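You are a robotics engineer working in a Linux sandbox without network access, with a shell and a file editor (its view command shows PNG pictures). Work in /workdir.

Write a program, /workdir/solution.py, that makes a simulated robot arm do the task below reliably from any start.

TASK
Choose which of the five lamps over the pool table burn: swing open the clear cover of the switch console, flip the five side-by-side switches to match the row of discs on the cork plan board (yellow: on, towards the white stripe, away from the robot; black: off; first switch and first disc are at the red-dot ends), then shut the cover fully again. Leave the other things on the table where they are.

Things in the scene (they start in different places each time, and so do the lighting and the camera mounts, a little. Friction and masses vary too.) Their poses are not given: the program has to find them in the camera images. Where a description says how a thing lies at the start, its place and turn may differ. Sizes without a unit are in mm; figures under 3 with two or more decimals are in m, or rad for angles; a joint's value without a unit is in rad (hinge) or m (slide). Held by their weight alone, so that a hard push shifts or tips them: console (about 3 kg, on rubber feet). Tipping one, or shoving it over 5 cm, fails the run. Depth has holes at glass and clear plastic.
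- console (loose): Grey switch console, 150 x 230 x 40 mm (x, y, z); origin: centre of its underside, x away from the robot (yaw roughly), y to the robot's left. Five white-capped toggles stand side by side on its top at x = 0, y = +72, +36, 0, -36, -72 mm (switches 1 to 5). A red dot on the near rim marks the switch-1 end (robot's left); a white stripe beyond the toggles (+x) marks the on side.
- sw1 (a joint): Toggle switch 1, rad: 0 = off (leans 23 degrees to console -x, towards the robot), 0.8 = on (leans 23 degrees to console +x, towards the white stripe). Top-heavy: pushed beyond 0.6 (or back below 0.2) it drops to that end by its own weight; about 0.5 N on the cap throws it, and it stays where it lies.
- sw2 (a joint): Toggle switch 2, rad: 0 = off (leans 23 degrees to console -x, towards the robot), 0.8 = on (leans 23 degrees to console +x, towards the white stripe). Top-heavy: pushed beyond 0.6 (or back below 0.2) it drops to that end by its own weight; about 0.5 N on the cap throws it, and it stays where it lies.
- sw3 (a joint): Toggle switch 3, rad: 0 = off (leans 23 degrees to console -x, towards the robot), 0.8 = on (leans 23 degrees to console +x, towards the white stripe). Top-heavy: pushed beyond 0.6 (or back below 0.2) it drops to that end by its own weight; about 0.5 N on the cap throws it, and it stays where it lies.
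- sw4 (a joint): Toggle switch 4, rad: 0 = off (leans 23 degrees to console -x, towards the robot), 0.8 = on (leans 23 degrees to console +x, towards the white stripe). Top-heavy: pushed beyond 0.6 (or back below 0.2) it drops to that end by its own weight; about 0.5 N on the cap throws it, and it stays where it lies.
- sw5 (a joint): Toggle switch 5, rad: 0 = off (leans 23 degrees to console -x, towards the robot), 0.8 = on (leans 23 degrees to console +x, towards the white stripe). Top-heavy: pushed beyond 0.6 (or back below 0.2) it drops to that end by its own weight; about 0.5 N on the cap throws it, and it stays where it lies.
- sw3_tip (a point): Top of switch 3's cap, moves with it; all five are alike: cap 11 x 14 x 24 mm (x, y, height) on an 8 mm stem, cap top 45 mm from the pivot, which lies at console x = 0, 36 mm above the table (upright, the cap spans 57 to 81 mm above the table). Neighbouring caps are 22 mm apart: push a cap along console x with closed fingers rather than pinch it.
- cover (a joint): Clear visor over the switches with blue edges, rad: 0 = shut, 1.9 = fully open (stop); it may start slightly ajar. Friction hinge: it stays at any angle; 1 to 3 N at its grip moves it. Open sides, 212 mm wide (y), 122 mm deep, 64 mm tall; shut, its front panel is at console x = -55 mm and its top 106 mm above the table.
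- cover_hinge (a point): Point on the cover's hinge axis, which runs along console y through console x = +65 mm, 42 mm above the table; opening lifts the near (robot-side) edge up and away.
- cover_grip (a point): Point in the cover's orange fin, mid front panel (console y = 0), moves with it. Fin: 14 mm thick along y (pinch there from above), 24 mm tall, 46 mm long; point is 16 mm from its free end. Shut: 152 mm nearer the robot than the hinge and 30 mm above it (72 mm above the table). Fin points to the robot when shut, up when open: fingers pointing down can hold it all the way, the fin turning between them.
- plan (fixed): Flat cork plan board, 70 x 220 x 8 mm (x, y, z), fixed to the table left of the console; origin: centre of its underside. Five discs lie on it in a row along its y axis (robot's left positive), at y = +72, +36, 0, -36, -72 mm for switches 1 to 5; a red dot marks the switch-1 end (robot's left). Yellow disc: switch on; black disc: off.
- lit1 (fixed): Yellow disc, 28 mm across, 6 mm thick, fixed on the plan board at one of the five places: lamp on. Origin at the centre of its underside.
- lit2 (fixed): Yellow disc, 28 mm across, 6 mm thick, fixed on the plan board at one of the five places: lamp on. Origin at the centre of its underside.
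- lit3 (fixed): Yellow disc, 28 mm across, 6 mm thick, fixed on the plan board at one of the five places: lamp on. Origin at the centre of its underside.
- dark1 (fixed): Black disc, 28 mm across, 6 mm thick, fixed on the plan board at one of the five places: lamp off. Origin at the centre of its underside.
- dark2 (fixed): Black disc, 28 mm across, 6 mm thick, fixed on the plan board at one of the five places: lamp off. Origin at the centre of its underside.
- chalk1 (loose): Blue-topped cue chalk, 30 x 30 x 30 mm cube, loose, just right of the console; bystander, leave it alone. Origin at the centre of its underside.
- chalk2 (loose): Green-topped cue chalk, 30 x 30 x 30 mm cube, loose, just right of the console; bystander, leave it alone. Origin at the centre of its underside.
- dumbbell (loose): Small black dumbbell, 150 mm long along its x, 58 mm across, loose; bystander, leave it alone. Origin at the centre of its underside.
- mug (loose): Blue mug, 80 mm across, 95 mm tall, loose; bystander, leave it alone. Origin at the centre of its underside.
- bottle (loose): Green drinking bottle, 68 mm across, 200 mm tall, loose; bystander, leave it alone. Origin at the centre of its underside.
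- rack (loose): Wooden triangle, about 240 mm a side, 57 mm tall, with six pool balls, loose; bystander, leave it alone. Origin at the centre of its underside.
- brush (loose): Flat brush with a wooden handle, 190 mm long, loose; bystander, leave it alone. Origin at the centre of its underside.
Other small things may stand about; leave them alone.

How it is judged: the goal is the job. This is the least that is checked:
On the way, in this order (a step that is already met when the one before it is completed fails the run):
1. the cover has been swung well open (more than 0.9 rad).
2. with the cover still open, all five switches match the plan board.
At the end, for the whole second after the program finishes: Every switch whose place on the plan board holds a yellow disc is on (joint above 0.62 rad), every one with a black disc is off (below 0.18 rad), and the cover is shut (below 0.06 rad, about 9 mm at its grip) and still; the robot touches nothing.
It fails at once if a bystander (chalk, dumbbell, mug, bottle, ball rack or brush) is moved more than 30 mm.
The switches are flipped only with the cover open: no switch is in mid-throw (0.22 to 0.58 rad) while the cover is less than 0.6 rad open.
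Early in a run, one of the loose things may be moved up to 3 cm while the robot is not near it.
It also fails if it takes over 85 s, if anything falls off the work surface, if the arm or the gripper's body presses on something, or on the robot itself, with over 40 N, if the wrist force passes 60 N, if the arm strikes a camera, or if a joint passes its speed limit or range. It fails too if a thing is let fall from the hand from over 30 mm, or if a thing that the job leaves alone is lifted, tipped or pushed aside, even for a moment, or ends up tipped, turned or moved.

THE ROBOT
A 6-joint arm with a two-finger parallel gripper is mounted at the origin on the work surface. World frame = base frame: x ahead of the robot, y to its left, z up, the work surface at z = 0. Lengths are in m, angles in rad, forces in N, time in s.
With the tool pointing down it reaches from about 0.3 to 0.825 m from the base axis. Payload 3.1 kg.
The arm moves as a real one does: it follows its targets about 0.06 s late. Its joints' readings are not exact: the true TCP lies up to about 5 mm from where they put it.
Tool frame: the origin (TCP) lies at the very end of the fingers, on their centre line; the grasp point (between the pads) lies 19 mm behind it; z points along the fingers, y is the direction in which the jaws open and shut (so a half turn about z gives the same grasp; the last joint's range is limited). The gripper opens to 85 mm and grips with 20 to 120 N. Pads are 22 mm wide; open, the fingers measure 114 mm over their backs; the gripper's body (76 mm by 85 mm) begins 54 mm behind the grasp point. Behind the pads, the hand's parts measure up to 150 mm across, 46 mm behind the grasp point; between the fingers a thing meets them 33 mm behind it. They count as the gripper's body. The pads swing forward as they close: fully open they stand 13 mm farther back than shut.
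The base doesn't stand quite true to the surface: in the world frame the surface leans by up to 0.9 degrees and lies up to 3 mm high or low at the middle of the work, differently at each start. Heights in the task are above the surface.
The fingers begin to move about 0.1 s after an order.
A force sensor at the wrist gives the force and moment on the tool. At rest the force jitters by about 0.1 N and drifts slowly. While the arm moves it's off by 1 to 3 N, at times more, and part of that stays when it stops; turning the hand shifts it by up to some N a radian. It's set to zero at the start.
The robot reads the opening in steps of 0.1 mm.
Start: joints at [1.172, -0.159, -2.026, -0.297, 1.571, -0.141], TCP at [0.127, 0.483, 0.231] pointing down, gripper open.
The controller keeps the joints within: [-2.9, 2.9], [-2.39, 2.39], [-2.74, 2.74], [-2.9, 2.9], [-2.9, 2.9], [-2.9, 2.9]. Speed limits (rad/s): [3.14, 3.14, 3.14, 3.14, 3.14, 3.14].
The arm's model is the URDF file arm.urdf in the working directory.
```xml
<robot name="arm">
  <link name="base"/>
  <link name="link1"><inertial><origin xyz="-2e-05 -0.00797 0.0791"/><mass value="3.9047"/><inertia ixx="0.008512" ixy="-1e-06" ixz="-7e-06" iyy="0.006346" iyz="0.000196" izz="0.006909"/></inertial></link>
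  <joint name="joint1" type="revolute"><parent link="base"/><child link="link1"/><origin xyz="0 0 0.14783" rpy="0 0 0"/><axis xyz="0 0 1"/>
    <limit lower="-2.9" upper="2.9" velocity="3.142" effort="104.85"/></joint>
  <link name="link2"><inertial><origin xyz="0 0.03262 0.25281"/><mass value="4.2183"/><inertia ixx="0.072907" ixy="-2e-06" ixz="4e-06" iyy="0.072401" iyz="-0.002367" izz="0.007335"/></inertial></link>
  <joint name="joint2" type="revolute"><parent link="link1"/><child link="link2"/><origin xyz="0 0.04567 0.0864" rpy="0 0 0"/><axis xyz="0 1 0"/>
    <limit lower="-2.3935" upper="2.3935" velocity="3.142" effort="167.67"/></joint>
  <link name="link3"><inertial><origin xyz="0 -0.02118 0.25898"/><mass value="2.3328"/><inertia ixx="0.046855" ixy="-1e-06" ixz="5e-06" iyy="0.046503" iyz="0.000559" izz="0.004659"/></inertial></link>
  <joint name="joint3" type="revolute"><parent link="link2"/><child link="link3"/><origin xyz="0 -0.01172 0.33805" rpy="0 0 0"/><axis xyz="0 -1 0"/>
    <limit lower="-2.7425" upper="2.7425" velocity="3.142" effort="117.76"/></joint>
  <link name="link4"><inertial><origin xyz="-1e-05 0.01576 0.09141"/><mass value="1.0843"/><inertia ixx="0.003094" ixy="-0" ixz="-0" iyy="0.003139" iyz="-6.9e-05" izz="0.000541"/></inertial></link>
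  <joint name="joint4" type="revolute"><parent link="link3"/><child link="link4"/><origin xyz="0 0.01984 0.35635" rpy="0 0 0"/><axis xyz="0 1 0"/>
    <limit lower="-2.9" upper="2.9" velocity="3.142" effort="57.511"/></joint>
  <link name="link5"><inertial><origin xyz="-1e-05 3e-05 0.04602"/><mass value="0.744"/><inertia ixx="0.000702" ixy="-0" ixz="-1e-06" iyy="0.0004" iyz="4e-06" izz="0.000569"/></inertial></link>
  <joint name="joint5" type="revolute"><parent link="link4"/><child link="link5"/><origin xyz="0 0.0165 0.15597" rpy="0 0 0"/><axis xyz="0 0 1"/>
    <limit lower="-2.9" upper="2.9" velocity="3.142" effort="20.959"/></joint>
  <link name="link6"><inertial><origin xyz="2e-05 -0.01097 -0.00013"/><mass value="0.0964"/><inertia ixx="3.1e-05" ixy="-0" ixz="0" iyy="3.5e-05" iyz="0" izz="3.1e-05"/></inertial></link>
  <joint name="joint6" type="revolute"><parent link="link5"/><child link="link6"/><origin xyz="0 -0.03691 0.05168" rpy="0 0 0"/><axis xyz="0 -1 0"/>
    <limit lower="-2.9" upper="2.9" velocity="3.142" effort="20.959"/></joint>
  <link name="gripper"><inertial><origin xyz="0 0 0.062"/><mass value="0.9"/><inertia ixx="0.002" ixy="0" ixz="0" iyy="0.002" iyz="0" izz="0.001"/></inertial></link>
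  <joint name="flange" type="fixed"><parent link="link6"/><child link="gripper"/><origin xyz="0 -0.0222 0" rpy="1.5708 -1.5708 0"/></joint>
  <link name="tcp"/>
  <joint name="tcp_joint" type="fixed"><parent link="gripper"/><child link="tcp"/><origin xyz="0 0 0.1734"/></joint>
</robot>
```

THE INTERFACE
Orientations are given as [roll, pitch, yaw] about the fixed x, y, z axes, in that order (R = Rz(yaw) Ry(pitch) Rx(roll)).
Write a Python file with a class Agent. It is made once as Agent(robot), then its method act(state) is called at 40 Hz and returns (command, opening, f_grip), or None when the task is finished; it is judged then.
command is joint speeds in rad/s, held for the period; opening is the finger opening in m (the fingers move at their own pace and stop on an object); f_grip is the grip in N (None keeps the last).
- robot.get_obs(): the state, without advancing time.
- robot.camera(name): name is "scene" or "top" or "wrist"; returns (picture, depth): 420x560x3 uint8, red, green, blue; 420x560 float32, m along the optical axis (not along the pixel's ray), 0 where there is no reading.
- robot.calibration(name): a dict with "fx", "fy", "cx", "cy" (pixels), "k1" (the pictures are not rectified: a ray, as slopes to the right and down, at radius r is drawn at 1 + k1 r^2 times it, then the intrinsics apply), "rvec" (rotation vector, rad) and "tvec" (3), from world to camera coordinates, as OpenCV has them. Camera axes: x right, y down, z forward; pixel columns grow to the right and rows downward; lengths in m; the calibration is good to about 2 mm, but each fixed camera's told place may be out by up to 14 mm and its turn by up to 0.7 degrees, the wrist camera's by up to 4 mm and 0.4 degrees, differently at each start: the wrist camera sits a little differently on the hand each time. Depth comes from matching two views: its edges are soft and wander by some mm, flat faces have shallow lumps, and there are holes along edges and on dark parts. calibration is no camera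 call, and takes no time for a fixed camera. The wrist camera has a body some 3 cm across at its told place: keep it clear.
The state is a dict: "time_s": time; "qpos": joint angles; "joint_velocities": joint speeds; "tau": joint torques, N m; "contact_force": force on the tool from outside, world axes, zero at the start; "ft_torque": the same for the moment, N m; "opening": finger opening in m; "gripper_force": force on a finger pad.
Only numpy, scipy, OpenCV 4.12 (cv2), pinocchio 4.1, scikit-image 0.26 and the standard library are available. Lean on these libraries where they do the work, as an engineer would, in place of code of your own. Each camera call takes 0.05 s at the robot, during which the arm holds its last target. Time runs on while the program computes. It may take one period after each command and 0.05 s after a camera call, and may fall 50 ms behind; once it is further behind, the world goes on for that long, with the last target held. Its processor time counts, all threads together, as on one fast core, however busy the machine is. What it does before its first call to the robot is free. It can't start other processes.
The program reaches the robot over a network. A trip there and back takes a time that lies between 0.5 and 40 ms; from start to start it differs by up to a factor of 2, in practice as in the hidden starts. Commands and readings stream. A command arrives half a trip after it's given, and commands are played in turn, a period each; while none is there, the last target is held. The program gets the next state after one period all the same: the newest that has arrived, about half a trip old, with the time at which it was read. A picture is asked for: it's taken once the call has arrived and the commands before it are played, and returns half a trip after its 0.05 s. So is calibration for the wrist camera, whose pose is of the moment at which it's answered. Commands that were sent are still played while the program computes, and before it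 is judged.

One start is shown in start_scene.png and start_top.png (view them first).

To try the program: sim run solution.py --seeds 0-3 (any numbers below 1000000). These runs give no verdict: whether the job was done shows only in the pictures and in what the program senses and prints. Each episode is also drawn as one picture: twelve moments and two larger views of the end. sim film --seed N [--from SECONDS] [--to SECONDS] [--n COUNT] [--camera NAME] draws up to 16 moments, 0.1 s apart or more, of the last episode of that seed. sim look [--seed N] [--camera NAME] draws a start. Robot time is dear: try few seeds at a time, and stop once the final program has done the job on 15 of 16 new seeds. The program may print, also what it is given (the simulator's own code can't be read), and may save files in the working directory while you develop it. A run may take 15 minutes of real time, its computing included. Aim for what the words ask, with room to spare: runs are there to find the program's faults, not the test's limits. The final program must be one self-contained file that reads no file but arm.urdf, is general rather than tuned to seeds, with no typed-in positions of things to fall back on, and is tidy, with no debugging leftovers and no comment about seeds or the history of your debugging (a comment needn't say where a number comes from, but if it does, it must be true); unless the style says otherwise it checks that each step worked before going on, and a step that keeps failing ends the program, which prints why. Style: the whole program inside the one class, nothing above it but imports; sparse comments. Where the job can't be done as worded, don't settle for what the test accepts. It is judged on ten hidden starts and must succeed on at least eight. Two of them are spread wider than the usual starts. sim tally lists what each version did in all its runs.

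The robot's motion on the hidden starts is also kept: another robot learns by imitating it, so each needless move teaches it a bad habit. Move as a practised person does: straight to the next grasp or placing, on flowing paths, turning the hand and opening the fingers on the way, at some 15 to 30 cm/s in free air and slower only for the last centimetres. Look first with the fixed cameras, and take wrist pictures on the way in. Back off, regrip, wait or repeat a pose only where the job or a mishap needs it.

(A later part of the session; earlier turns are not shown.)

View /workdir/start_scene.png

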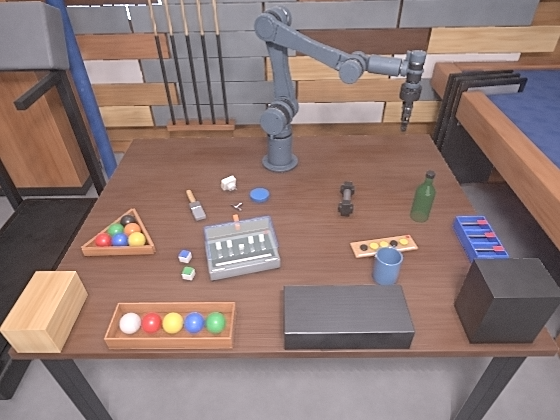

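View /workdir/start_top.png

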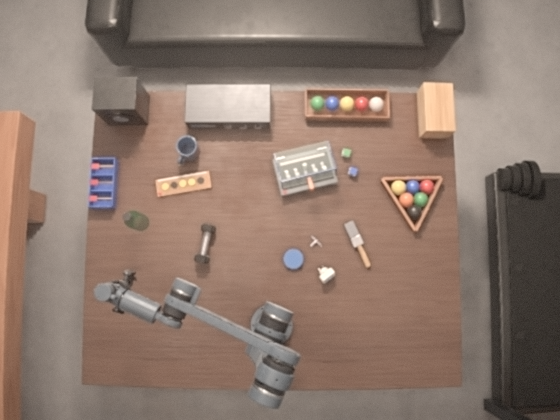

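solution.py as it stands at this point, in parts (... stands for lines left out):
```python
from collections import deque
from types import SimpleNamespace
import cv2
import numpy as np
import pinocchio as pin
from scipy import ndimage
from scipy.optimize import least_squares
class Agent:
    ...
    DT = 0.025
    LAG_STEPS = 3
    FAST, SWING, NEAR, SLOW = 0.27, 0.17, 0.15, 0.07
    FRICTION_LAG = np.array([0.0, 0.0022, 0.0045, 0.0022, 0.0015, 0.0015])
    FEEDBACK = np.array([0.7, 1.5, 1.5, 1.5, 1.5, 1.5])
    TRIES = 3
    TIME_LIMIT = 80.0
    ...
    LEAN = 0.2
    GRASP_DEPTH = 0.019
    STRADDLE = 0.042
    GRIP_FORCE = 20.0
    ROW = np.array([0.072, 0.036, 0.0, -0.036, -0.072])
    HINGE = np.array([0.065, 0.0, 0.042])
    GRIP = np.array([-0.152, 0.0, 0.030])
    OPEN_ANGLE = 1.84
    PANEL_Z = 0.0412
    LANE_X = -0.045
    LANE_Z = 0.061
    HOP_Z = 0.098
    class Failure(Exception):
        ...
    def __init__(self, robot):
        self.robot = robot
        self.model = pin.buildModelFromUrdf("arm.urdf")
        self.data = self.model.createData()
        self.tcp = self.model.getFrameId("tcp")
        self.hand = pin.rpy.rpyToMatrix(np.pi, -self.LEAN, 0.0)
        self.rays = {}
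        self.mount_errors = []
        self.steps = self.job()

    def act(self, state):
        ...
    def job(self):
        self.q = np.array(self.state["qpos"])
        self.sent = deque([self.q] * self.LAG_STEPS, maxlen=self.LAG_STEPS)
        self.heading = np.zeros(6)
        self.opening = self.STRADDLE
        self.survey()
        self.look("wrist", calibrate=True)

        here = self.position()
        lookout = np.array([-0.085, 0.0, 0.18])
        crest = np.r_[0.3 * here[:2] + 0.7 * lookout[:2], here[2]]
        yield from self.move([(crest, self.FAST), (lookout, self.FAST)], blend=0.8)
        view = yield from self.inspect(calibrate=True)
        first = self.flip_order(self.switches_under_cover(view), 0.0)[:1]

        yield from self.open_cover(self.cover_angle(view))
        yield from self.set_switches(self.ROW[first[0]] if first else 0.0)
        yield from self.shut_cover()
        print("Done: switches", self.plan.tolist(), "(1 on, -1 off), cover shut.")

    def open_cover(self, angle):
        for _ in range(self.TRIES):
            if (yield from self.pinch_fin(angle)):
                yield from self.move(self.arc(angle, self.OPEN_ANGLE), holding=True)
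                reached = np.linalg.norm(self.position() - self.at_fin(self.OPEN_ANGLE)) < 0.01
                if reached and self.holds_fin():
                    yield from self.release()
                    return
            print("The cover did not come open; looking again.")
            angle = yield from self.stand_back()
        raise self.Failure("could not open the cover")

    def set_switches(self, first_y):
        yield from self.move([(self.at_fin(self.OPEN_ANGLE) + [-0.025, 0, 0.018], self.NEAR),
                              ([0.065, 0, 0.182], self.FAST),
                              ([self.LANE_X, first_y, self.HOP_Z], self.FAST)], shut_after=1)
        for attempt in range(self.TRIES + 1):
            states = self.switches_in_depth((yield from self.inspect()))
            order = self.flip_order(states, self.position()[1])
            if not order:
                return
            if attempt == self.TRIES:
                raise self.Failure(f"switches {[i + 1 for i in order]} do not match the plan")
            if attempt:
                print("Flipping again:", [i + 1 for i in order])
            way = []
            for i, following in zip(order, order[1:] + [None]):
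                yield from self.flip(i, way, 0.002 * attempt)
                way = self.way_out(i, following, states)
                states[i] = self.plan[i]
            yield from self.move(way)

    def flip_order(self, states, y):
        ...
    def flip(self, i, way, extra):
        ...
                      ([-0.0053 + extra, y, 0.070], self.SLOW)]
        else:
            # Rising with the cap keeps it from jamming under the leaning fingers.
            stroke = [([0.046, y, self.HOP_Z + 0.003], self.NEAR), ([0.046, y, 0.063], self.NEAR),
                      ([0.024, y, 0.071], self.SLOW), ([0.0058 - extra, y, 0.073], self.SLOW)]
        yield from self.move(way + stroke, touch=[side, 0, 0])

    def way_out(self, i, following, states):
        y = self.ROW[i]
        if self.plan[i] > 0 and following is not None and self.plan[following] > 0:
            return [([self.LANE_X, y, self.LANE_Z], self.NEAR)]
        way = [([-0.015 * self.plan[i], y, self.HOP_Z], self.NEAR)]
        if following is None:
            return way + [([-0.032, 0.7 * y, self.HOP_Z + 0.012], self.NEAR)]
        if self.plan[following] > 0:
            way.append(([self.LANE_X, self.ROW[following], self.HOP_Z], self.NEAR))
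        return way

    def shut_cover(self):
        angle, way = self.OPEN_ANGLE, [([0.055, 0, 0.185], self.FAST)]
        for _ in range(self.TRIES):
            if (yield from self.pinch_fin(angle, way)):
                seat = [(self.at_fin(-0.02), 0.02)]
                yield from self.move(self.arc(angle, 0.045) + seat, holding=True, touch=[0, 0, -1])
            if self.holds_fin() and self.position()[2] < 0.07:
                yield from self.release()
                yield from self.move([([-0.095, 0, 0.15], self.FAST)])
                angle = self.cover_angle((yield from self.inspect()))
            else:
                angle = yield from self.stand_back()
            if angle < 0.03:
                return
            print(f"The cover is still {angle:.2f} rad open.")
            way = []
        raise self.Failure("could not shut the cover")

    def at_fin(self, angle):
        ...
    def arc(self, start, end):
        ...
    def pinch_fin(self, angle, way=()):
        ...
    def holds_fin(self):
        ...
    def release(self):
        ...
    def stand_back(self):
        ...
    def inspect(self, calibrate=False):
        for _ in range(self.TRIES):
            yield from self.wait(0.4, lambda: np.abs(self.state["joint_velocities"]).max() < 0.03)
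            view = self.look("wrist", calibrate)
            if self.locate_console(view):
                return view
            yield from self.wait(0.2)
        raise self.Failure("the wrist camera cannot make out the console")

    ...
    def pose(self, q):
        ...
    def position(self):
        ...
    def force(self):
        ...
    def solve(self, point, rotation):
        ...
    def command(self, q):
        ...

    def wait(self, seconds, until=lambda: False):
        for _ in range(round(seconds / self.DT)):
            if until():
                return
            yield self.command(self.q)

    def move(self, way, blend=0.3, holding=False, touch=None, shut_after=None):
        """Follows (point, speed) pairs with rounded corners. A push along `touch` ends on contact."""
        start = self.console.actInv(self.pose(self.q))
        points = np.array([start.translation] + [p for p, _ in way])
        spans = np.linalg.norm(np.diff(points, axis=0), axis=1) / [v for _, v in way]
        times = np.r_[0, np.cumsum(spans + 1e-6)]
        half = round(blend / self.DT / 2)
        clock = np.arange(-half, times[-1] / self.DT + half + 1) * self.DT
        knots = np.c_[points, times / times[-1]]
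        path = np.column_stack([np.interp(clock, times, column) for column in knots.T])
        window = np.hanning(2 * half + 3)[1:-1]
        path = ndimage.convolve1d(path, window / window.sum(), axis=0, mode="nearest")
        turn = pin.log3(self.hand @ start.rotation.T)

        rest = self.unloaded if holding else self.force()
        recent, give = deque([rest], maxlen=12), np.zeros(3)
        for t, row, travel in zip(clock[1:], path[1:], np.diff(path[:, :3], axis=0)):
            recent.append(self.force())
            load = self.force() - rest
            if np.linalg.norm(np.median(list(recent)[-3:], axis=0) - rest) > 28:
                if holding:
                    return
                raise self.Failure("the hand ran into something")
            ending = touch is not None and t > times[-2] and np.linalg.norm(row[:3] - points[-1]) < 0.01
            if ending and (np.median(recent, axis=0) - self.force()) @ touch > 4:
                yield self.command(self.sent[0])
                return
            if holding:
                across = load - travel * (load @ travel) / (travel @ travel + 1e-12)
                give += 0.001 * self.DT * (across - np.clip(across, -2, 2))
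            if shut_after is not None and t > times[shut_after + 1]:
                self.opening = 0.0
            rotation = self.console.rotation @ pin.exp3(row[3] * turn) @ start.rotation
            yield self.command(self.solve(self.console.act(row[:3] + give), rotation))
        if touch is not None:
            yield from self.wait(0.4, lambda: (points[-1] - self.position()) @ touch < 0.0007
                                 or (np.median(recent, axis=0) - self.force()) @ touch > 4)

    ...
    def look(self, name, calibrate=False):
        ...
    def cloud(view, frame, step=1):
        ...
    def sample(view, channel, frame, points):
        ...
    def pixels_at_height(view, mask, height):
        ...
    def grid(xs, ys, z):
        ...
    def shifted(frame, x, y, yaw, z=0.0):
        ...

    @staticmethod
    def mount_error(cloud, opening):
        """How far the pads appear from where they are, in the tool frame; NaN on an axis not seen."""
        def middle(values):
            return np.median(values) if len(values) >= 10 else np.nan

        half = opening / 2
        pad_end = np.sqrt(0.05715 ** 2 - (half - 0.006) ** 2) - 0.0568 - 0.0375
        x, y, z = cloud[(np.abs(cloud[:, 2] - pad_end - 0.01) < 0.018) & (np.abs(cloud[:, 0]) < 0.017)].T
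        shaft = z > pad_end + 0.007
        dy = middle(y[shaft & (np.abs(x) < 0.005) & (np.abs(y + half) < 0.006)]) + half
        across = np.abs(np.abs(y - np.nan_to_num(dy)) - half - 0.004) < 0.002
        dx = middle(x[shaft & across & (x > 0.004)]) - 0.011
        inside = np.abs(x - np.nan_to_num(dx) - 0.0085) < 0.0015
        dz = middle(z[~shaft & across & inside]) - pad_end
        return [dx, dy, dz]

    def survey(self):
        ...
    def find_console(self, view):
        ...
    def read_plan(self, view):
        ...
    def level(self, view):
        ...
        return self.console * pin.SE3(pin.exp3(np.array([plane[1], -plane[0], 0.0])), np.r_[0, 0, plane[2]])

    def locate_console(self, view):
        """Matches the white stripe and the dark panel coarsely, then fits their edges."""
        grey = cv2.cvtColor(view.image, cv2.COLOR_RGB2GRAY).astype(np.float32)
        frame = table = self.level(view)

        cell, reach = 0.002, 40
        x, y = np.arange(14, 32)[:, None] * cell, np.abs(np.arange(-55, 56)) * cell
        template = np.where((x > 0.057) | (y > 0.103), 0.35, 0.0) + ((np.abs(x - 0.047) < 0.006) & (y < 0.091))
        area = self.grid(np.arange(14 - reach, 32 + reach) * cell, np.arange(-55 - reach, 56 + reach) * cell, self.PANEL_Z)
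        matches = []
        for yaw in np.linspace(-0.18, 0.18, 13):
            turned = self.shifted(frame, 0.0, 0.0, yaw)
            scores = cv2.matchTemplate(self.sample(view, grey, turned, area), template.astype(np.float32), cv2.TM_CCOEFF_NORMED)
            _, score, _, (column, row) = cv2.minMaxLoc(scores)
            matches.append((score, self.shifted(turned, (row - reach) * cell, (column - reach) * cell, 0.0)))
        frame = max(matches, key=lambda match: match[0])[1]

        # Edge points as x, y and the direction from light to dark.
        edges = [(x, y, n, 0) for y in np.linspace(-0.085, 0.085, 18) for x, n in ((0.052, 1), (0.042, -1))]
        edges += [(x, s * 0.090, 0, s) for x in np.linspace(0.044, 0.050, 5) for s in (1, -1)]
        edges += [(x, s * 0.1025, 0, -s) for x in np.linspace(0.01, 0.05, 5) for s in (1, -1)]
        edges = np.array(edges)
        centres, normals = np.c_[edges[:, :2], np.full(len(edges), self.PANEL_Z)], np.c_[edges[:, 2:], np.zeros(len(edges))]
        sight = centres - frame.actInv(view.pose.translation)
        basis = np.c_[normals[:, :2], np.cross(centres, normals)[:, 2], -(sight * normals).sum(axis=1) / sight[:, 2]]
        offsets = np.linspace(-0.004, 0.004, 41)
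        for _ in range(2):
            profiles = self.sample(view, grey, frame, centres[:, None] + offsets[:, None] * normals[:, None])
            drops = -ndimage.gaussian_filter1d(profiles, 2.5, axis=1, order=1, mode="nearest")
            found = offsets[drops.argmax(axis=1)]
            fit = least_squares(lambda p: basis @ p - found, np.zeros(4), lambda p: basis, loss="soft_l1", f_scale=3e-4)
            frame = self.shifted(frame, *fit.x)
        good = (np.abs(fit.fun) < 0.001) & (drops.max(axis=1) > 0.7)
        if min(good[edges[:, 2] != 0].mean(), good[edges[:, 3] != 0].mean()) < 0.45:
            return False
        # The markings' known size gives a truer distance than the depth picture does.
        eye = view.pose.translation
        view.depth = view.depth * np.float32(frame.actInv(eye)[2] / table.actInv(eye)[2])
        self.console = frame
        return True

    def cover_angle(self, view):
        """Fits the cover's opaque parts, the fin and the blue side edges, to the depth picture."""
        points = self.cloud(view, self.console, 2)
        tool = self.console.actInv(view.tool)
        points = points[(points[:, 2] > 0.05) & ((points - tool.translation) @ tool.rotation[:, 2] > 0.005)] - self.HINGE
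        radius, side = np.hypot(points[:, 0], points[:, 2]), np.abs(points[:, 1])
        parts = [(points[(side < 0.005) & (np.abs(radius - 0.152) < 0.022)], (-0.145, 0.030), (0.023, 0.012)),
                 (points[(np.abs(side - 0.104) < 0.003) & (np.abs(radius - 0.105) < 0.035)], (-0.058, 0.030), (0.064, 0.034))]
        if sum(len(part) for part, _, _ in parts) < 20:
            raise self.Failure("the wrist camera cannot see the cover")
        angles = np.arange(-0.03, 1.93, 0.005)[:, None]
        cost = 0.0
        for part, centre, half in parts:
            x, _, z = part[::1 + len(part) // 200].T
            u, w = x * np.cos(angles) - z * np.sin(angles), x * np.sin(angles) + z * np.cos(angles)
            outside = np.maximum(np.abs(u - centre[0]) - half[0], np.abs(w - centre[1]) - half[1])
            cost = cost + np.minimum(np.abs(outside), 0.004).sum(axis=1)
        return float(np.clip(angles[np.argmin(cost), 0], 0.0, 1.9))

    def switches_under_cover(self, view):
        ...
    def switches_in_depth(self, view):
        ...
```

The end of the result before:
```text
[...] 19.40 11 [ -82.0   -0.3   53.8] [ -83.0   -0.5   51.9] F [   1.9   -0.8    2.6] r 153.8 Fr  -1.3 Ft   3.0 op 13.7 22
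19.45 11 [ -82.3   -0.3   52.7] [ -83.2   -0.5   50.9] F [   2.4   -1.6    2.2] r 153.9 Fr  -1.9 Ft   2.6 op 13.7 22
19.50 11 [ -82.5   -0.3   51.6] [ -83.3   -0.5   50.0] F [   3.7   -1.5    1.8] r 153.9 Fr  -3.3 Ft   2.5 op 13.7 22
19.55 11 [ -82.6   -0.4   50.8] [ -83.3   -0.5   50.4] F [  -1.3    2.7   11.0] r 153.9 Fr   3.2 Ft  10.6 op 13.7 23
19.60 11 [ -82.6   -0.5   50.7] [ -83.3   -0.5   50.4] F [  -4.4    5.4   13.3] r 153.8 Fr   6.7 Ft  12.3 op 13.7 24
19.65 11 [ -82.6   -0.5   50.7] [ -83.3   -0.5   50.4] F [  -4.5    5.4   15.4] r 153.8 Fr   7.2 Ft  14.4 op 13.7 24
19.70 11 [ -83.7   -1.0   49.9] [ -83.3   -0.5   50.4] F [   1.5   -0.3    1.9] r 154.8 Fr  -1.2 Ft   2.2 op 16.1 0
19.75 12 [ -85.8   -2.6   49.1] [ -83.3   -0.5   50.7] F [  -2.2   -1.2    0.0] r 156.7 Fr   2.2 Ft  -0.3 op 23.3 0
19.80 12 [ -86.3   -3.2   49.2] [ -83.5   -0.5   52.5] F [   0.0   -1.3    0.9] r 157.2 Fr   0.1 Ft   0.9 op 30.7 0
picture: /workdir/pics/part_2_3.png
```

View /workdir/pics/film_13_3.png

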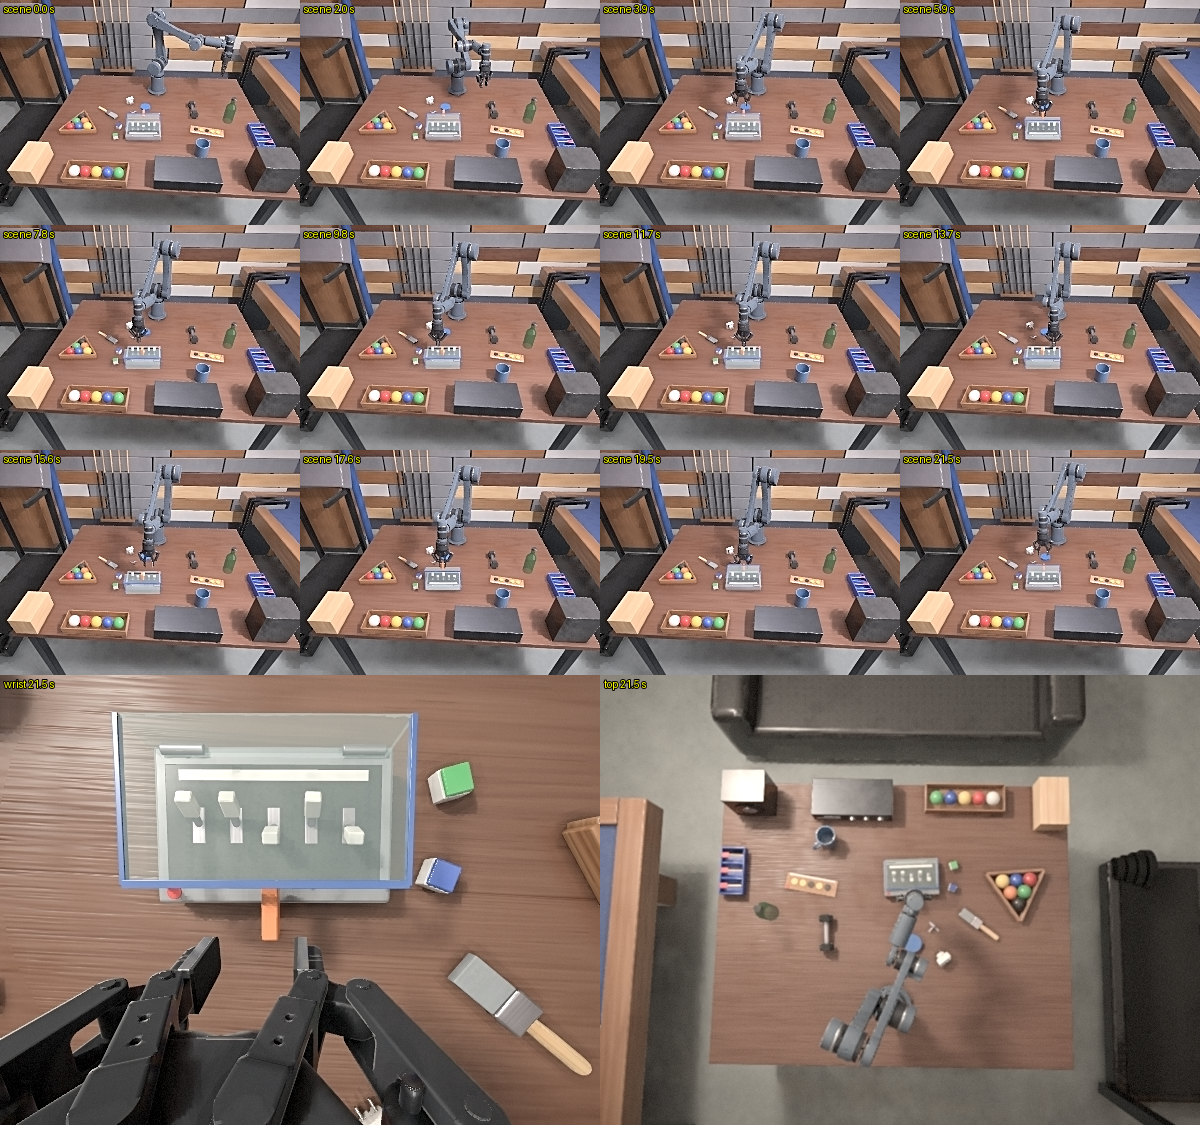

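```bash
cd /workdir; python3 - <<'E'
s=open('solution.py').read()
def rep(a,b):
    global s
    assert s.count(a)==1,a
    s=s.replace(a,b)
rep("at_fin(-0.02)","at_fin(-0.04)")
rep("cell, reach = 0.002, 40","cell, reach = 0.002, 50")
rep("[-0.085, 0.0, 0.18]","[-0.092, 0.0, 0.18]")
rep("""                way = self.way_out(i, following, states)
                states[i] = self.plan[i]
""","""                way = self.way_out(i, following)
""")
rep("def way_out(self, i, following, states):\n","def way_out(self, i, following):\n")
rep("""        for _ in range(self.TRIES):
            yield from self.wait(0.4, lambda: np.abs""","""        for attempt in range(self.TRIES):
            if attempt:
                yield from self.move([(self.position() + [0, 0, 0.04], self.NEAR)])
            yield from self.wait(0.4, lambda: np.abs""")
rep("            yield from self.wait(0.2)\n","")
rep("shut_after=1)","close_fingers_at=1)")
rep("shut_after=None","close_fingers_at=None")
rep("if shut_after is not None and t > times[shut_after + 1]:","if close_fingers_at is not None and t > times[close_fingers_at + 1]:")
rep('''"""Follows (point, speed) pairs with rounded corners. A push along `touch` ends on contact."""''','''"""Follows (point, speed) pairs with rounded corners.

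        While holding, the hand gives way to side loads. A push along `touch` ends on contact.
        """''')
rep("        half = opening / 2\n","        half = opening / 2\n        # The pads are 37.5 mm long and swing on a link as the fingers open.\n")
rep("        self.mount_errors = []\n","        self.mount_errors = []\n        self.state = self.console = self.plan = self.unloaded = None\n")
open('solution.py','w').write(s)
E
cat > dev/fault.py <<'E'

Logged = Agent
class Agent(Logged):
    n_p=0; n_f=0; n_a=0; n_l=0
    def pinch_fin(s,angle,way=()):
        s.n_p+=1
        return (yield from super().pinch_fin(angle+0.3*(s.n_p==1),way))
    def flip(s,i,way,extra):
        s.n_f+=1
        yield from super().flip(i,way,extra-0.012*(s.n_f<=2))
    def arc(s,a,b):
        if b<a and s.n_a==0:
            s.n_a=1; s.cut=True
        return super().arc(a,b)
    def move(s,way,**k):
        if getattr(s,'cut',False): s.cut=False; way=way[:17]
        yield from super().move(way,**k)
    def locate_console(s,v):
        s.n_l+=1
        return False if s.n_l==1 else super().locate_console(v)
E
cat solution.py dev/hook.py dev/fault.py > dev/dbgf.py; sim run dev/dbgf.py --seeds 9
```

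```text
seed 9: ran (34.63 s, 0.22 s of it while the program computed)
  peaks (forces smoothed over 0.04 s; joint_speed as a share of its limit): {'wrist_N': 20.0, 'joint_speed': 0.36}
  printed:
    3.67 move [-92.   0. 180.] err [ 1.9 -1.7  2.1] F [-1.7 -3.3 -2. ] [2.1 1.9 2. ] op 0.0421
    4.33 move [-90.  -2. 222.] err [1.6 0.9 1.6] F [-0.5 -0.9 -1.6] [0.7 0.6 2. ] op 0.0421
    4.35 locate True [-37.5  -5.5  -1.7] yaw 0.004
       angle 0.210
    5.36 move [-49.  -0. 124.] err [-1.4  0.9 -2.2] F [-0.6 -2.3 -1. ] [1.8 0.6 2.9] op 0.0421
    7.73 move [138.  -0. 162.] err [-2.3 -0.6  1. ] F [ -2.   -4.  -16.9] [17.4  1.7  1.2] op 0.0000
    The cover did not come open; looking again.
    9.33 move [-60.   0. 240.] err [1.4 1.1 2.3] F [-2.4 -1.6 -2.4] [2.1 1.2 2.6] op 0.0421
    9.43 locate True [-0.3 -0.1 -0.1] yaw 0.001
       angle 0.000
    10.77 move [-83.  -0.  53.] err [ 0.8 -2.2  1.1] F [-1.6 -1.2 -1.2] [1.8 1.6 2.7] op 0.0421
    13.09 move [138.  -0. 162.] err [1.3 0.4 0.3] F [  0.   -6.4 -10.4] [18.   0.   2.7] op 0.0137
    14.47 move [-45. -36.  98.] err [-0.3 -0.8  0.6] F [-1.5 -3.4 -1.6] [1.9 2.3 2.3] op 0.0000
    14.54 locate True [ 0.2  0.5 -0.5] yaw -0.002
       sw [-1 -1  1 -1 -1]
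    15.60 move [-17. -36.  70.] err [ 0.8 -1.2  0.5] F [-1.2 -1.  -2.5] [1.2 1.6 2.2] op 0.0000
    17.25 move [18.  0. 73.] err [-1.3 -0.  -0.2] F [-1.5 -1.8 -2.1] [3.9 5.7 2.4] op 0.0000
    19.02 move [-5. 36. 70.] err [ 0.8 -0.7 -0.6] F [-2.1 -1.8 -1.5] [1.1 1.1 1.4] op 0.0000
    20.45 move [-5. 72. 70.] err [ 0.5 -0.9  0. ] F [-2.4 -1.9 -1.2] [ 3.8 11.9  2. ] op 0.0000
    21.15 move [-32.  50. 110.] err [-1.2  0.4 -1.1] F [-1.5 -4.9 -1.5] [1.5 1.8 1.2] op 0.0000
    21.18 locate True [-0.1  0.5  0.5] yaw 0.001
       sw [ 1  1  0  0 -1]
    Flipping again: [3, 4]
    23.02 move [ 4.  0. 73.] err [-0.4 -0.7  0.6] F [-2.  -1.1 -1. ] [1.4 0.8 3.1] op 0.0000
    24.85 move [ -3. -36.  70.] err [ 0.9 -0.1 -0.4] F [-2.2 -3.6 -1.8] [1.7 1.4 2.7] op 0.0000
    25.52 move [-32. -25. 110.] err [ 0.2  2.7 -0.9] F [-1.3 -1.1 -1.5] [0.8 1.1 1.6] op 0.0000
    25.55 locate True [-0.2 -0.7 -0.5] yaw -0.000
       sw [ 1  1 -1  1 -1]
    26.91 move [138.  -0. 162.] err [-0.5 -0.3 -1.7] F [-2.  -1.8 -2.1] [2.2 1.2 2.6] op 0.0421
    28.46 move [ -9.  -0. 157.] err [ 1.1  0.2 -2.5] F [-0.4 -4.7 -6.8] [6.6 0.2 2.7] op 0.0137
    29.48 move [-60.   0. 240.] err [0.5 0.  2. ] F [-3.3 -2.6 -1.5] [1.  0.1 2.1] op 0.0421
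    29.51 locate True [-0.9  0.1  0.1] yaw 0.000
       angle 0.820
    The cover is still 0.82 rad open.
    30.52 move [-13.  -0. 155.] err [-0.4 -0.5 -0.9] F [-2.3 -1.1 -0.9] [1.8 2.5 3. ] op 0.0421
    32.32 move [-84.  -0.  47.] err [0.3 0.3 1.9] F [-7.2 -7.2 -2.3] [ 6.7  5.1 10. ] op 0.0137
    33.14 move [-95.   0. 150.] err [ 0.4 -1.1  1.1] F [-0.2 -2.5 -1.9] [3.4 0.  3.5] op 0.0421
    33.22 locate True [ 1.7 -0.2  0.8] yaw 0.000
       angle 0.000
    Done: switches [1, 1, -1, 1, -1] (1 on, -1 off), cover shut.
    data/r_224142_129.pkl [ 0.566 -0.093 -0.001] mount [[-0.4, 1.4, -2.4], [-0.2, 1.7, -2.4], [-0.2, 1.7, -2.5]]
seed 9 drawn, picture: /workdir/pics/film_14_9.png
1 run
```

```bash
cd /workdir; sed -n 1,275p solution.py; python3 -m pyflakes solution.py 2>/dev/null; awk 'length>120{print FILENAME": "FNR": "length}' solution.py
```

```text
from collections import deque
from types import SimpleNamespace

import cv2
import numpy as np
import pinocchio as pin
from scipy import ndimage
from scipy.optimize import least_squares


class Agent:
    """Opens the console's cover, sets the switches to the plan board, shuts the cover.

    Lengths are in m. Waypoints are TCP positions in the console's frame.
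    """

    DT = 0.025
    LAG_STEPS = 3
    FAST, SWING, NEAR, SLOW = 0.27, 0.17, 0.15, 0.07
    FRICTION_LAG = np.array([0.0, 0.0022, 0.0045, 0.0022, 0.0015, 0.0015])
    FEEDBACK = np.array([0.7, 1.5, 1.5, 1.5, 1.5, 1.5])
    TRIES = 3
    TIME_LIMIT = 80.0

    # The hand leans towards the robot, which keeps its body and camera off the open cover.
    LEAN = 0.2
    GRASP_DEPTH = 0.019
    STRADDLE = 0.042
    GRIP_FORCE = 20.0

    ROW = np.array([0.072, 0.036, 0.0, -0.036, -0.072])
    HINGE = np.array([0.065, 0.0, 0.042])
    GRIP = np.array([-0.152, 0.0, 0.030])
    OPEN_ANGLE = 1.84
    PANEL_Z = 0.0412
    LANE_X = -0.045
    LANE_Z = 0.061
    HOP_Z = 0.098

    class Failure(Exception):
        pass

    def __init__(self, robot):
        self.robot = robot
        self.model = pin.buildModelFromUrdf("arm.urdf")
        self.data = self.model.createData()
        self.tcp = self.model.getFrameId("tcp")
        self.hand = pin.rpy.rpyToMatrix(np.pi, -self.LEAN, 0.0)
        self.rays = {}
        self.mount_errors = []
        self.state = self.console = self.plan = self.unloaded = None
        self.steps = self.job()

    def act(self, state):
        self.state = state
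        try:
            if state["time_s"] > self.TIME_LIMIT:
                raise self.Failure("out of time")
            speeds = next(self.steps, None)
        except self.Failure as why:
            print("Stopped:", why)
            return None
        return None if speeds is None else (speeds, self.opening, self.GRIP_FORCE)

    # ---- the job ----

    def job(self):
        self.q = np.array(self.state["qpos"])
        self.sent = deque([self.q] * self.LAG_STEPS, maxlen=self.LAG_STEPS)
        self.heading = np.zeros(6)
        self.opening = self.STRADDLE
        self.survey()
        self.look("wrist", calibrate=True)

        here = self.position()
        lookout = np.array([-0.092, 0.0, 0.18])
        crest = np.r_[0.3 * here[:2] + 0.7 * lookout[:2], here[2]]
        yield from self.move([(crest, self.FAST), (lookout, self.FAST)], blend=0.8)
        view = yield from self.inspect(calibrate=True)
        first = self.flip_order(self.switches_under_cover(view), 0.0)[:1]

        yield from self.open_cover(self.cover_angle(view))
        yield from self.set_switches(self.ROW[first[0]] if first else 0.0)
        yield from self.shut_cover()
        print("Done: switches", self.plan.tolist(), "(1 on, -1 off), cover shut.")

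    def open_cover(self, angle):
        for _ in range(self.TRIES):
            if (yield from self.pinch_fin(angle)):
                yield from self.move(self.arc(angle, self.OPEN_ANGLE), holding=True)
                reached = np.linalg.norm(self.position() - self.at_fin(self.OPEN_ANGLE)) < 0.01
                if reached and self.holds_fin():
                    yield from self.release()
                    return
            print("The cover did not come open; looking again.")
            angle = yield from self.stand_back()
        raise self.Failure("could not open the cover")

    def set_switches(self, first_y):
        yield from self.move([(self.at_fin(self.OPEN_ANGLE) + [-0.025, 0, 0.018], self.NEAR),
                              ([0.065, 0, 0.182], self.FAST),
                              ([self.LANE_X, first_y, self.HOP_Z], self.FAST)], close_fingers_at=1)
        for attempt in range(self.TRIES + 1):
            states = self.switches_in_depth((yield from self.inspect()))
            order = self.flip_order(states, self.position()[1])
            if not order:
                return
            if attempt == self.TRIES:
                raise self.Failure(f"switches {[i + 1 for i in order]} do not match the plan")
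            if attempt:
                print("Flipping again:", [i + 1 for i in order])
            way = []
            for i, following in zip(order, order[1:] + [None]):
                yield from self.flip(i, way, 0.002 * attempt)
                way = self.way_out(i, following)
            yield from self.move(way)

    def flip_order(self, states, y):
        wrong = [int(i) for i in np.flatnonzero(states != self.plan)]
        if wrong and abs(self.ROW[wrong[-1]] - y) < abs(self.ROW[wrong[0]] - y):
            wrong.reverse()
        return wrong

    def flip(self, i, way, extra):
        """A stroke ends between the toggle's tipping point and its stop."""
        y, side = self.ROW[i], self.plan[i]
        if side > 0:
            if not way and np.linalg.norm(self.position()[:2] - [self.LANE_X, y]) > 0.01:
                way = [([self.LANE_X, y, self.HOP_Z], self.NEAR)]
            stroke = [([self.LANE_X, y, self.LANE_Z], self.NEAR), ([-0.028, y, self.LANE_Z], self.SLOW),
                      ([-0.0053 + extra, y, 0.070], self.SLOW)]
        else:
            # Rising with the cap keeps it from jamming under the leaning fingers.
            stroke = [([0.046, y, self.HOP_Z + 0.003], self.NEAR), ([0.046, y, 0.063], self.NEAR),
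                      ([0.024, y, 0.071], self.SLOW), ([0.0058 - extra, y, 0.073], self.SLOW)]
        yield from self.move(way + stroke, touch=[side, 0, 0])

    def way_out(self, i, following):
        y = self.ROW[i]
        if self.plan[i] > 0 and following is not None and self.plan[following] > 0:
            return [([self.LANE_X, y, self.LANE_Z], self.NEAR)]
        way = [([-0.015 * self.plan[i], y, self.HOP_Z], self.NEAR)]
        if following is None:
            return way + [([-0.032, 0.7 * y, self.HOP_Z + 0.012], self.NEAR)]
        if self.plan[following] > 0:
            way.append(([self.LANE_X, self.ROW[following], self.HOP_Z], self.NEAR))
        return way

    def shut_cover(self):
        angle, way = self.OPEN_ANGLE, [([0.055, 0, 0.185], self.FAST)]
        for _ in range(self.TRIES):
            if (yield from self.pinch_fin(angle, way)):
                seat = [(self.at_fin(-0.04), 0.02)]
                yield from self.move(self.arc(angle, 0.045) + seat, holding=True, touch=[0, 0, -1])
            if self.holds_fin() and self.position()[2] < 0.07:
                yield from self.release()
                yield from self.move([([-0.095, 0, 0.15], self.FAST)])
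                angle = self.cover_angle((yield from self.inspect()))
            else:
                angle = yield from self.stand_back()
            if angle < 0.03:
                return
            print(f"The cover is still {angle:.2f} rad open.")
            way = []
        raise self.Failure("could not shut the cover")

    def at_fin(self, angle):
        grip = self.HINGE + pin.rpy.rpyToMatrix(0.0, angle, 0.0) @ self.GRIP
        return grip + self.GRASP_DEPTH * self.hand[:, 2]

    def arc(self, start, end):
        return [(self.at_fin(a), self.SWING) for a in np.linspace(start, end, 30)]

    def pinch_fin(self, angle, way=()):
        self.opening = self.STRADDLE
        goal, back = self.at_fin(angle), -self.hand[:, 2]
        rise = 0.05 if angle < 1.2 else 0.022
        yield from self.move([*way, (goal + rise * back, self.FAST),
                              (goal + 0.015 * back, self.NEAR), (goal, self.SLOW)])
        self.opening, self.unloaded = 0.0, self.force()
        yield from self.wait(1.0, lambda: self.state["gripper_force"] > 0.5 * self.GRIP_FORCE)
        return self.holds_fin()

    def holds_fin(self):
        return 0.010 < self.state["opening"] < 0.018

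    def release(self):
        self.opening = self.STRADDLE
        yield from self.wait(1.0, lambda: self.state["opening"] > 0.017)

    def stand_back(self):
        yield from self.release()
        yield from self.move([(self.position() - 0.04 * self.hand[:, 2], self.NEAR),
                              ([self.position()[0] - 0.02, 0, 0.24], self.FAST),
                              ([-0.06, 0, 0.24], self.FAST)])
        return self.cover_angle((yield from self.inspect()))

    def inspect(self, calibrate=False):
        for attempt in range(self.TRIES):
            if attempt:
                yield from self.move([(self.position() + [0, 0, 0.04], self.NEAR)])
            yield from self.wait(0.4, lambda: np.abs(self.state["joint_velocities"]).max() < 0.03)
            view = self.look("wrist", calibrate)
            if self.locate_console(view):
                return view
        raise self.Failure("the wrist camera cannot make out the console")

    # ---- motion ----

    def pose(self, q):
        pin.framesForwardKinematics(self.model, self.data, q)
        return self.data.oMf[self.tcp].copy()

    def position(self):
        return self.console.actInv(self.pose(self.state["qpos"]).translation)

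    def force(self):
        return self.console.rotation.T @ self.state["contact_force"]

    def solve(self, point, rotation):
        q = self.q
        for _ in range(2):
            now = self.pose(q)
            jacobian = pin.computeFrameJacobian(self.model, self.data, q, self.tcp, pin.LOCAL_WORLD_ALIGNED)
            q = q + np.linalg.solve(jacobian, np.r_[point - now.translation, pin.log3(rotation @ now.rotation.T)])
        return q

    def command(self, q):
        """Joint speeds towards q: feed-forward, a lead against joint friction, and mild feedback."""
        step = q - self.q
        pace = np.abs(step).max() / self.DT
        if pace > 2.5:
            raise self.Failure("the console is out of comfortable reach")
        heading = np.clip(self.heading + np.clip(step / 0.001, -0.6, 0.6), -1, 1)
        lead = self.FRICTION_LAG * (heading - self.heading)
        error = self.sent[0] - self.state["qpos"]
        self.q, self.heading = q, heading
        self.sent.append(q)
        return (step + lead) / self.DT + self.FEEDBACK * error / (1 + pace ** 2)

    def wait(self, seconds, until=lambda: False):
        for _ in range(round(seconds / self.DT)):
            if until():
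                return
            yield self.command(self.q)

    def move(self, way, blend=0.3, holding=False, touch=None, close_fingers_at=None):
        """Follows (point, speed) pairs with rounded corners.

        While holding, the hand gives way to side loads. A push along `touch` ends on contact.
        """
        start = self.console.actInv(self.pose(self.q))
        points = np.array([start.translation] + [p for p, _ in way])
        spans = np.linalg.norm(np.diff(points, axis=0), axis=1) / [v for _, v in way]
        times = np.r_[0, np.cumsum(spans + 1e-6)]
        half = round(blend / self.DT / 2)
        clock = np.arange(-half, times[-1] / self.DT + half + 1) * self.DT
        knots = np.c_[points, times / times[-1]]
        path = np.column_stack([np.interp(clock, times, column) for column in knots.T])
        window = np.hanning(2 * half + 3)[1:-1]
        path = ndimage.convolve1d(path, window / window.sum(), axis=0, mode="nearest")
        turn = pin.log3(self.hand @ start.rotation.T)

        rest = self.unloaded if holding else self.force()
        recent, give = deque([rest], maxlen=12), np.zeros(3)
        for t, row, travel in zip(clock[1:], path[1:], np.diff(path[:, :3], axis=0)):
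            recent.append(self.force())
            load = self.force() - rest
            if np.linalg.norm(np.median(list(recent)[-3:], axis=0) - rest) > 28:
                if holding:
                    return
                raise self.Failure("the hand ran into something")
            ending = touch is not None and t > times[-2] and np.linalg.norm(row[:3] - points[-1]) < 0.01
            if ending and (np.median(recent, axis=0) - self.force()) @ touch > 4:
                yield self.command(self.sent[0])
solution.py: 428: 123
solution.py: 432: 128
solution.py: 442: 124
solution.py: 465: 121
solution.py: 468: 126
```

```bash
cd /workdir; python3 - <<'E'
s=open('solution.py').read()
def rep(a,b):
    global s
    assert s.count(a)==1,a
    s=s.replace(a,b)
rep("""        area = self.grid(np.arange(14 - reach, 32 + reach) * cell, np.arange(-55 - reach, 56 + reach) * cell, self.PANEL_Z)
""","""        area = self.grid(np.arange(14 - reach, 32 + reach) * cell,
                         np.arange(-55 - reach, 56 + reach) * cell, self.PANEL_Z)
""")
rep("""            scores = cv2.matchTemplate(self.sample(view, grey, turned, area), template.astype(np.float32), cv2.TM_CCOEFF_NORMED)
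""","""            flat = self.sample(view, grey, turned, area)
            scores = cv2.matchTemplate(flat, template.astype(np.float32), cv2.TM_CCOEFF_NORMED)
""")
rep("""        centres, normals = np.c_[edges[:, :2], np.full(len(edges), self.PANEL_Z)], np.c_[edges[:, 2:], np.zeros(len(edges))]
""","""        centres = np.c_[edges[:, :2], np.full(len(edges), self.PANEL_Z)]
        normals = np.c_[edges[:, 2:], np.zeros(len(edges))]
""")
rep("""        points = points[(points[:, 2] > 0.05) & ((points - tool.translation) @ tool.rotation[:, 2] > 0.005)] - self.HINGE
""","""        past_fingers = (points - tool.translation) @ tool.rotation[:, 2] > 0.005
        points = points[(points[:, 2] > 0.05) & past_fingers] - self.HINGE
""")
rep("""        parts = [(points[(side < 0.005) & (np.abs(radius - 0.152) < 0.022)], (-0.145, 0.030), (0.023, 0.012)),
                 (points[(np.abs(side - 0.104) < 0.003) & (np.abs(radius - 0.105) < 0.035)], (-0.058, 0.030), (0.064, 0.034))]
        if sum(len(part) for part, _, _ in parts) < 20:
""","""        fin = points[(side < 0.005) & (np.abs(radius - 0.152) < 0.022)]
        rims = points[(np.abs(side - 0.104) < 0.003) & (np.abs(radius - 0.105) < 0.035)]
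        if len(fin) + len(rims) < 20:
""")
rep("for part, centre, half in parts:","for part, centre, half in ((fin, (-0.145, 0.030), (0.023, 0.012)), (rims, (-0.058, 0.030), (0.064, 0.034))):")
open('solution.py','w').write(s)
E
awk 'length>120{print FNR}' solution.py
cat > dev/reach.py <<'E'
import sys,numpy as np,pinocchio as pin
sys.path.insert(0,'.')
from solution import Agent
for x in [.40,.45,.65,.70,.74]:
  for y in [-.25,0,.2]:
    out=[]
    for yaw in [-.55,0,.55]:
        a=Agent(None);a.console=a.shifted(pin.SE3.Identity(),x,y,yaw);a.q=np.array([1.172,-.159,-2.026,-.297,1.571,-.141])
        from collections import deque
        a.sent=deque([a.q]*3,maxlen=3);a.heading=np.zeros(6);a.state=dict(qpos=a.q,contact_force=np.zeros(3));Q=[];mx=0
        try:
            for w in [[([-.092,0,.18],.27)],[(a.at_fin(0),.15)],a.arc(0,1.84),[([-.045,.072,.06],.2),([-.045,-.072,.06],.2)]]:
                for v in a.move(w): a.state['qpos']=a.q;Q.append(a.q);mx=max(mx,abs(v).max())
            Q=np.array(Q);out.append('v%.1f q3[%.2f %.2f] q6 %.1f'%(mx,Q[:,2].min(),Q[:,2].max(),abs(Q[:,5]).max()))
        except a.Failure as e: out.append('FAIL')
    print(x,y,out)
E
python3 dev/reach.py; sim run solution.py --seeds 1000-1007
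```

```text
0.4 -0.25 ['v1.1 q3[-2.76 -2.01] q6 0.4', 'v1.3 q3[-2.70 -2.03] q6 1.0', 'v1.3 q3[-2.65 -2.03] q6 1.6']
0.4 0 ['v1.5 q3[-2.94 -2.03] q6 0.6', 'v2.0 q3[-2.98 -2.03] q6 0.4', 'v1.4 q3[-2.91 -2.03] q6 1.0']
0.4 0.2 ['v1.1 q3[-2.77 -2.03] q6 1.1', 'v1.1 q3[-2.79 -2.03] q6 0.5', 'v1.3 q3[-2.84 -2.03] q6 0.5']
0.45 -0.25 ['v1.0 q3[-2.66 -1.86] q6 0.3', 'v1.1 q3[-2.64 -1.89] q6 0.9', 'v1.1 q3[-2.60 -1.99] q6 1.5']
0.45 0 ['v1.0 q3[-2.79 -2.03] q6 0.6', 'v1.3 q3[-2.83 -2.03] q6 0.4', 'v1.0 q3[-2.76 -2.03] q6 1.0']
0.45 0.2 ['v1.0 q3[-2.64 -2.03] q6 1.1', 'v0.9 q3[-2.66 -1.96] q6 0.5', 'v0.9 q3[-2.70 -1.94] q6 0.5']
0.65 -0.25 ['v0.8 q3[-2.47 -1.10] q6 0.2', 'v0.9 q3[-2.50 -1.12] q6 0.7', 'v0.8 q3[-2.49 -1.26] q6 1.2']
0.65 0 ['v0.6 q3[-2.32 -1.38] q6 0.6', 'v0.7 q3[-2.39 -1.33] q6 0.2', 'v0.8 q3[-2.40 -1.38] q6 0.8']
0.65 0.2 ['v0.6 q3[-2.14 -1.32] q6 0.9', 'v0.7 q3[-2.22 -1.20] q6 0.3', 'v0.9 q3[-2.25 -1.19] q6 0.5']
0.7 -0.25 ['v1.0 q3[-2.43 -0.82] q6 0.2', 'v1.1 q3[-2.46 -0.84] q6 0.6', 'v0.9 q3[-2.45 -1.00] q6 1.2']
0.7 0 ['v0.6 q3[-2.28 -1.14] q6 0.6', 'v0.9 q3[-2.34 -1.08] q6 0.2', 'v0.9 q3[-2.35 -1.14] q6 0.8']
0.7 0.2 ['v0.6 q3[-2.12 -1.07] q6 0.9', 'v0.9 q3[-2.18 -0.93] q6 0.3', 'v1.0 q3[-2.21 -0.93] q6 0.5']
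0.74 -0.25 ['v1.3 q3[-2.39 -0.48] q6 0.2', 'v1.5 q3[-2.43 -0.51] q6 0.6', 'v1.1 q3[-2.42 -0.74] q6 1.1']
0.74 0 ['v0.7 q3[-2.24 -0.91] q6 0.6', 'v1.0 q3[-2.30 -0.83] q6 0.3', 'v1.0 q3[-2.31 -0.91] q6 0.8']
0.74 0.2 ['v0.7 q3[-2.10 -0.82] q6 0.9', 'v1.1 q3[-2.15 -0.64] q6 0.3', 'v1.3 q3[-2.18 -0.64] q6 0.5']
seed 1000: ran (17.87 s, 0.16 s of it while the program computed)
  peaks (forces smoothed over 0.04 s; joint_speed as a share of its limit): {'wrist_N': 14.25, 'joint_speed': 0.44}
  printed:
    Done: switches [-1, 1, 1, 1, -1] (1 on, -1 off), cover shut.
seed 1001: ran (19.12 s, 0.16 s of it while the program computed)
  peaks (forces smoothed over 0.04 s; joint_speed as a share of its limit): {'wrist_N': 14.52, 'joint_speed': 0.31}
  printed:
    Done: switches [1, -1, 1, -1, 1] (1 on, -1 off), cover shut.
seed 1002: ran (17.94 s, 0.16 s of it while the program computed)
  peaks (forces smoothed over 0.04 s; joint_speed as a share of its limit): {'wrist_N': 13.89, 'joint_speed': 0.32}
  printed:
    Done: switches [-1, -1, 1, 1, 1] (1 on, -1 off), cover shut.
seed 1003: ran (17.87 s, 0.16 s of it while the program computed)
  peaks (forces smoothed over 0.04 s; joint_speed as a share of its limit): {'wrist_N': 15.69, 'joint_speed': 0.49}
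  printed:
    Done: switches [-1, 1, 1, 1, -1] (1 on, -1 off), cover shut.
seed 1004: ran (21.83 s, 0.14 s of it while the program computed)
  peaks (forces smoothed over 0.04 s; joint_speed as a share of its limit): {'wrist_N': 17.18, 'joint_speed': 0.42}
  printed:
    Done: switches [1, 1, -1, 1, -1] (1 on, -1 off), cover shut.
seed 1005: ran (17.89 s, 0.14 s of it while the program computed)
  peaks (forces smoothed over 0.04 s; joint_speed as a share of its limit): {'wrist_N': 13.44, 'joint_speed': 0.34}
  printed:
    Done: switches [1, 1, 1, -1, -1] (1 on, -1 off), cover shut.
seed 1006: ran (18.28 s, 0.17 s of it while the program computed)
  peaks (forces smoothed over 0.04 s; joint_speed as a share of its limit): {'wrist_N': 19.09, 'joint_speed': 0.5}
  printed:
    Done: switches [-1, 1, 1, -1, 1] (1 on, -1 off), cover shut.
seed 1007: ran (17.65 s, 0.16 s of it while the program computed)
  peaks (forces smoothed over 0.04 s; joint_speed as a share of its limit): {'wrist_N': 15.35, 'joint_speed': 0.4}
  printed:
    Done: switches [-1, -1, 1, 1, 1] (1 on, -1 off), cover shut.
seed 1000 drawn, picture: /workdir/pics/film_22_1000.png
seed 1001 drawn, picture: /workdir/pics/film_22_1001.png
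seed 1002 drawn, picture: /workdir/pics/film_22_1002.png
seed 1003 drawn, picture: /workdir/pics/film_22_1003.png
seed 1004 drawn, picture: /workdir/pics/film_22_1004.png
seed 1005 drawn, picture: /workdir/pics/film_22_1005.png
seed 1006 drawn, picture: /workdir/pics/film_22_1006.png
seed 1007 drawn, picture: /workdir/pics/film_22_1007.png
8 run
```

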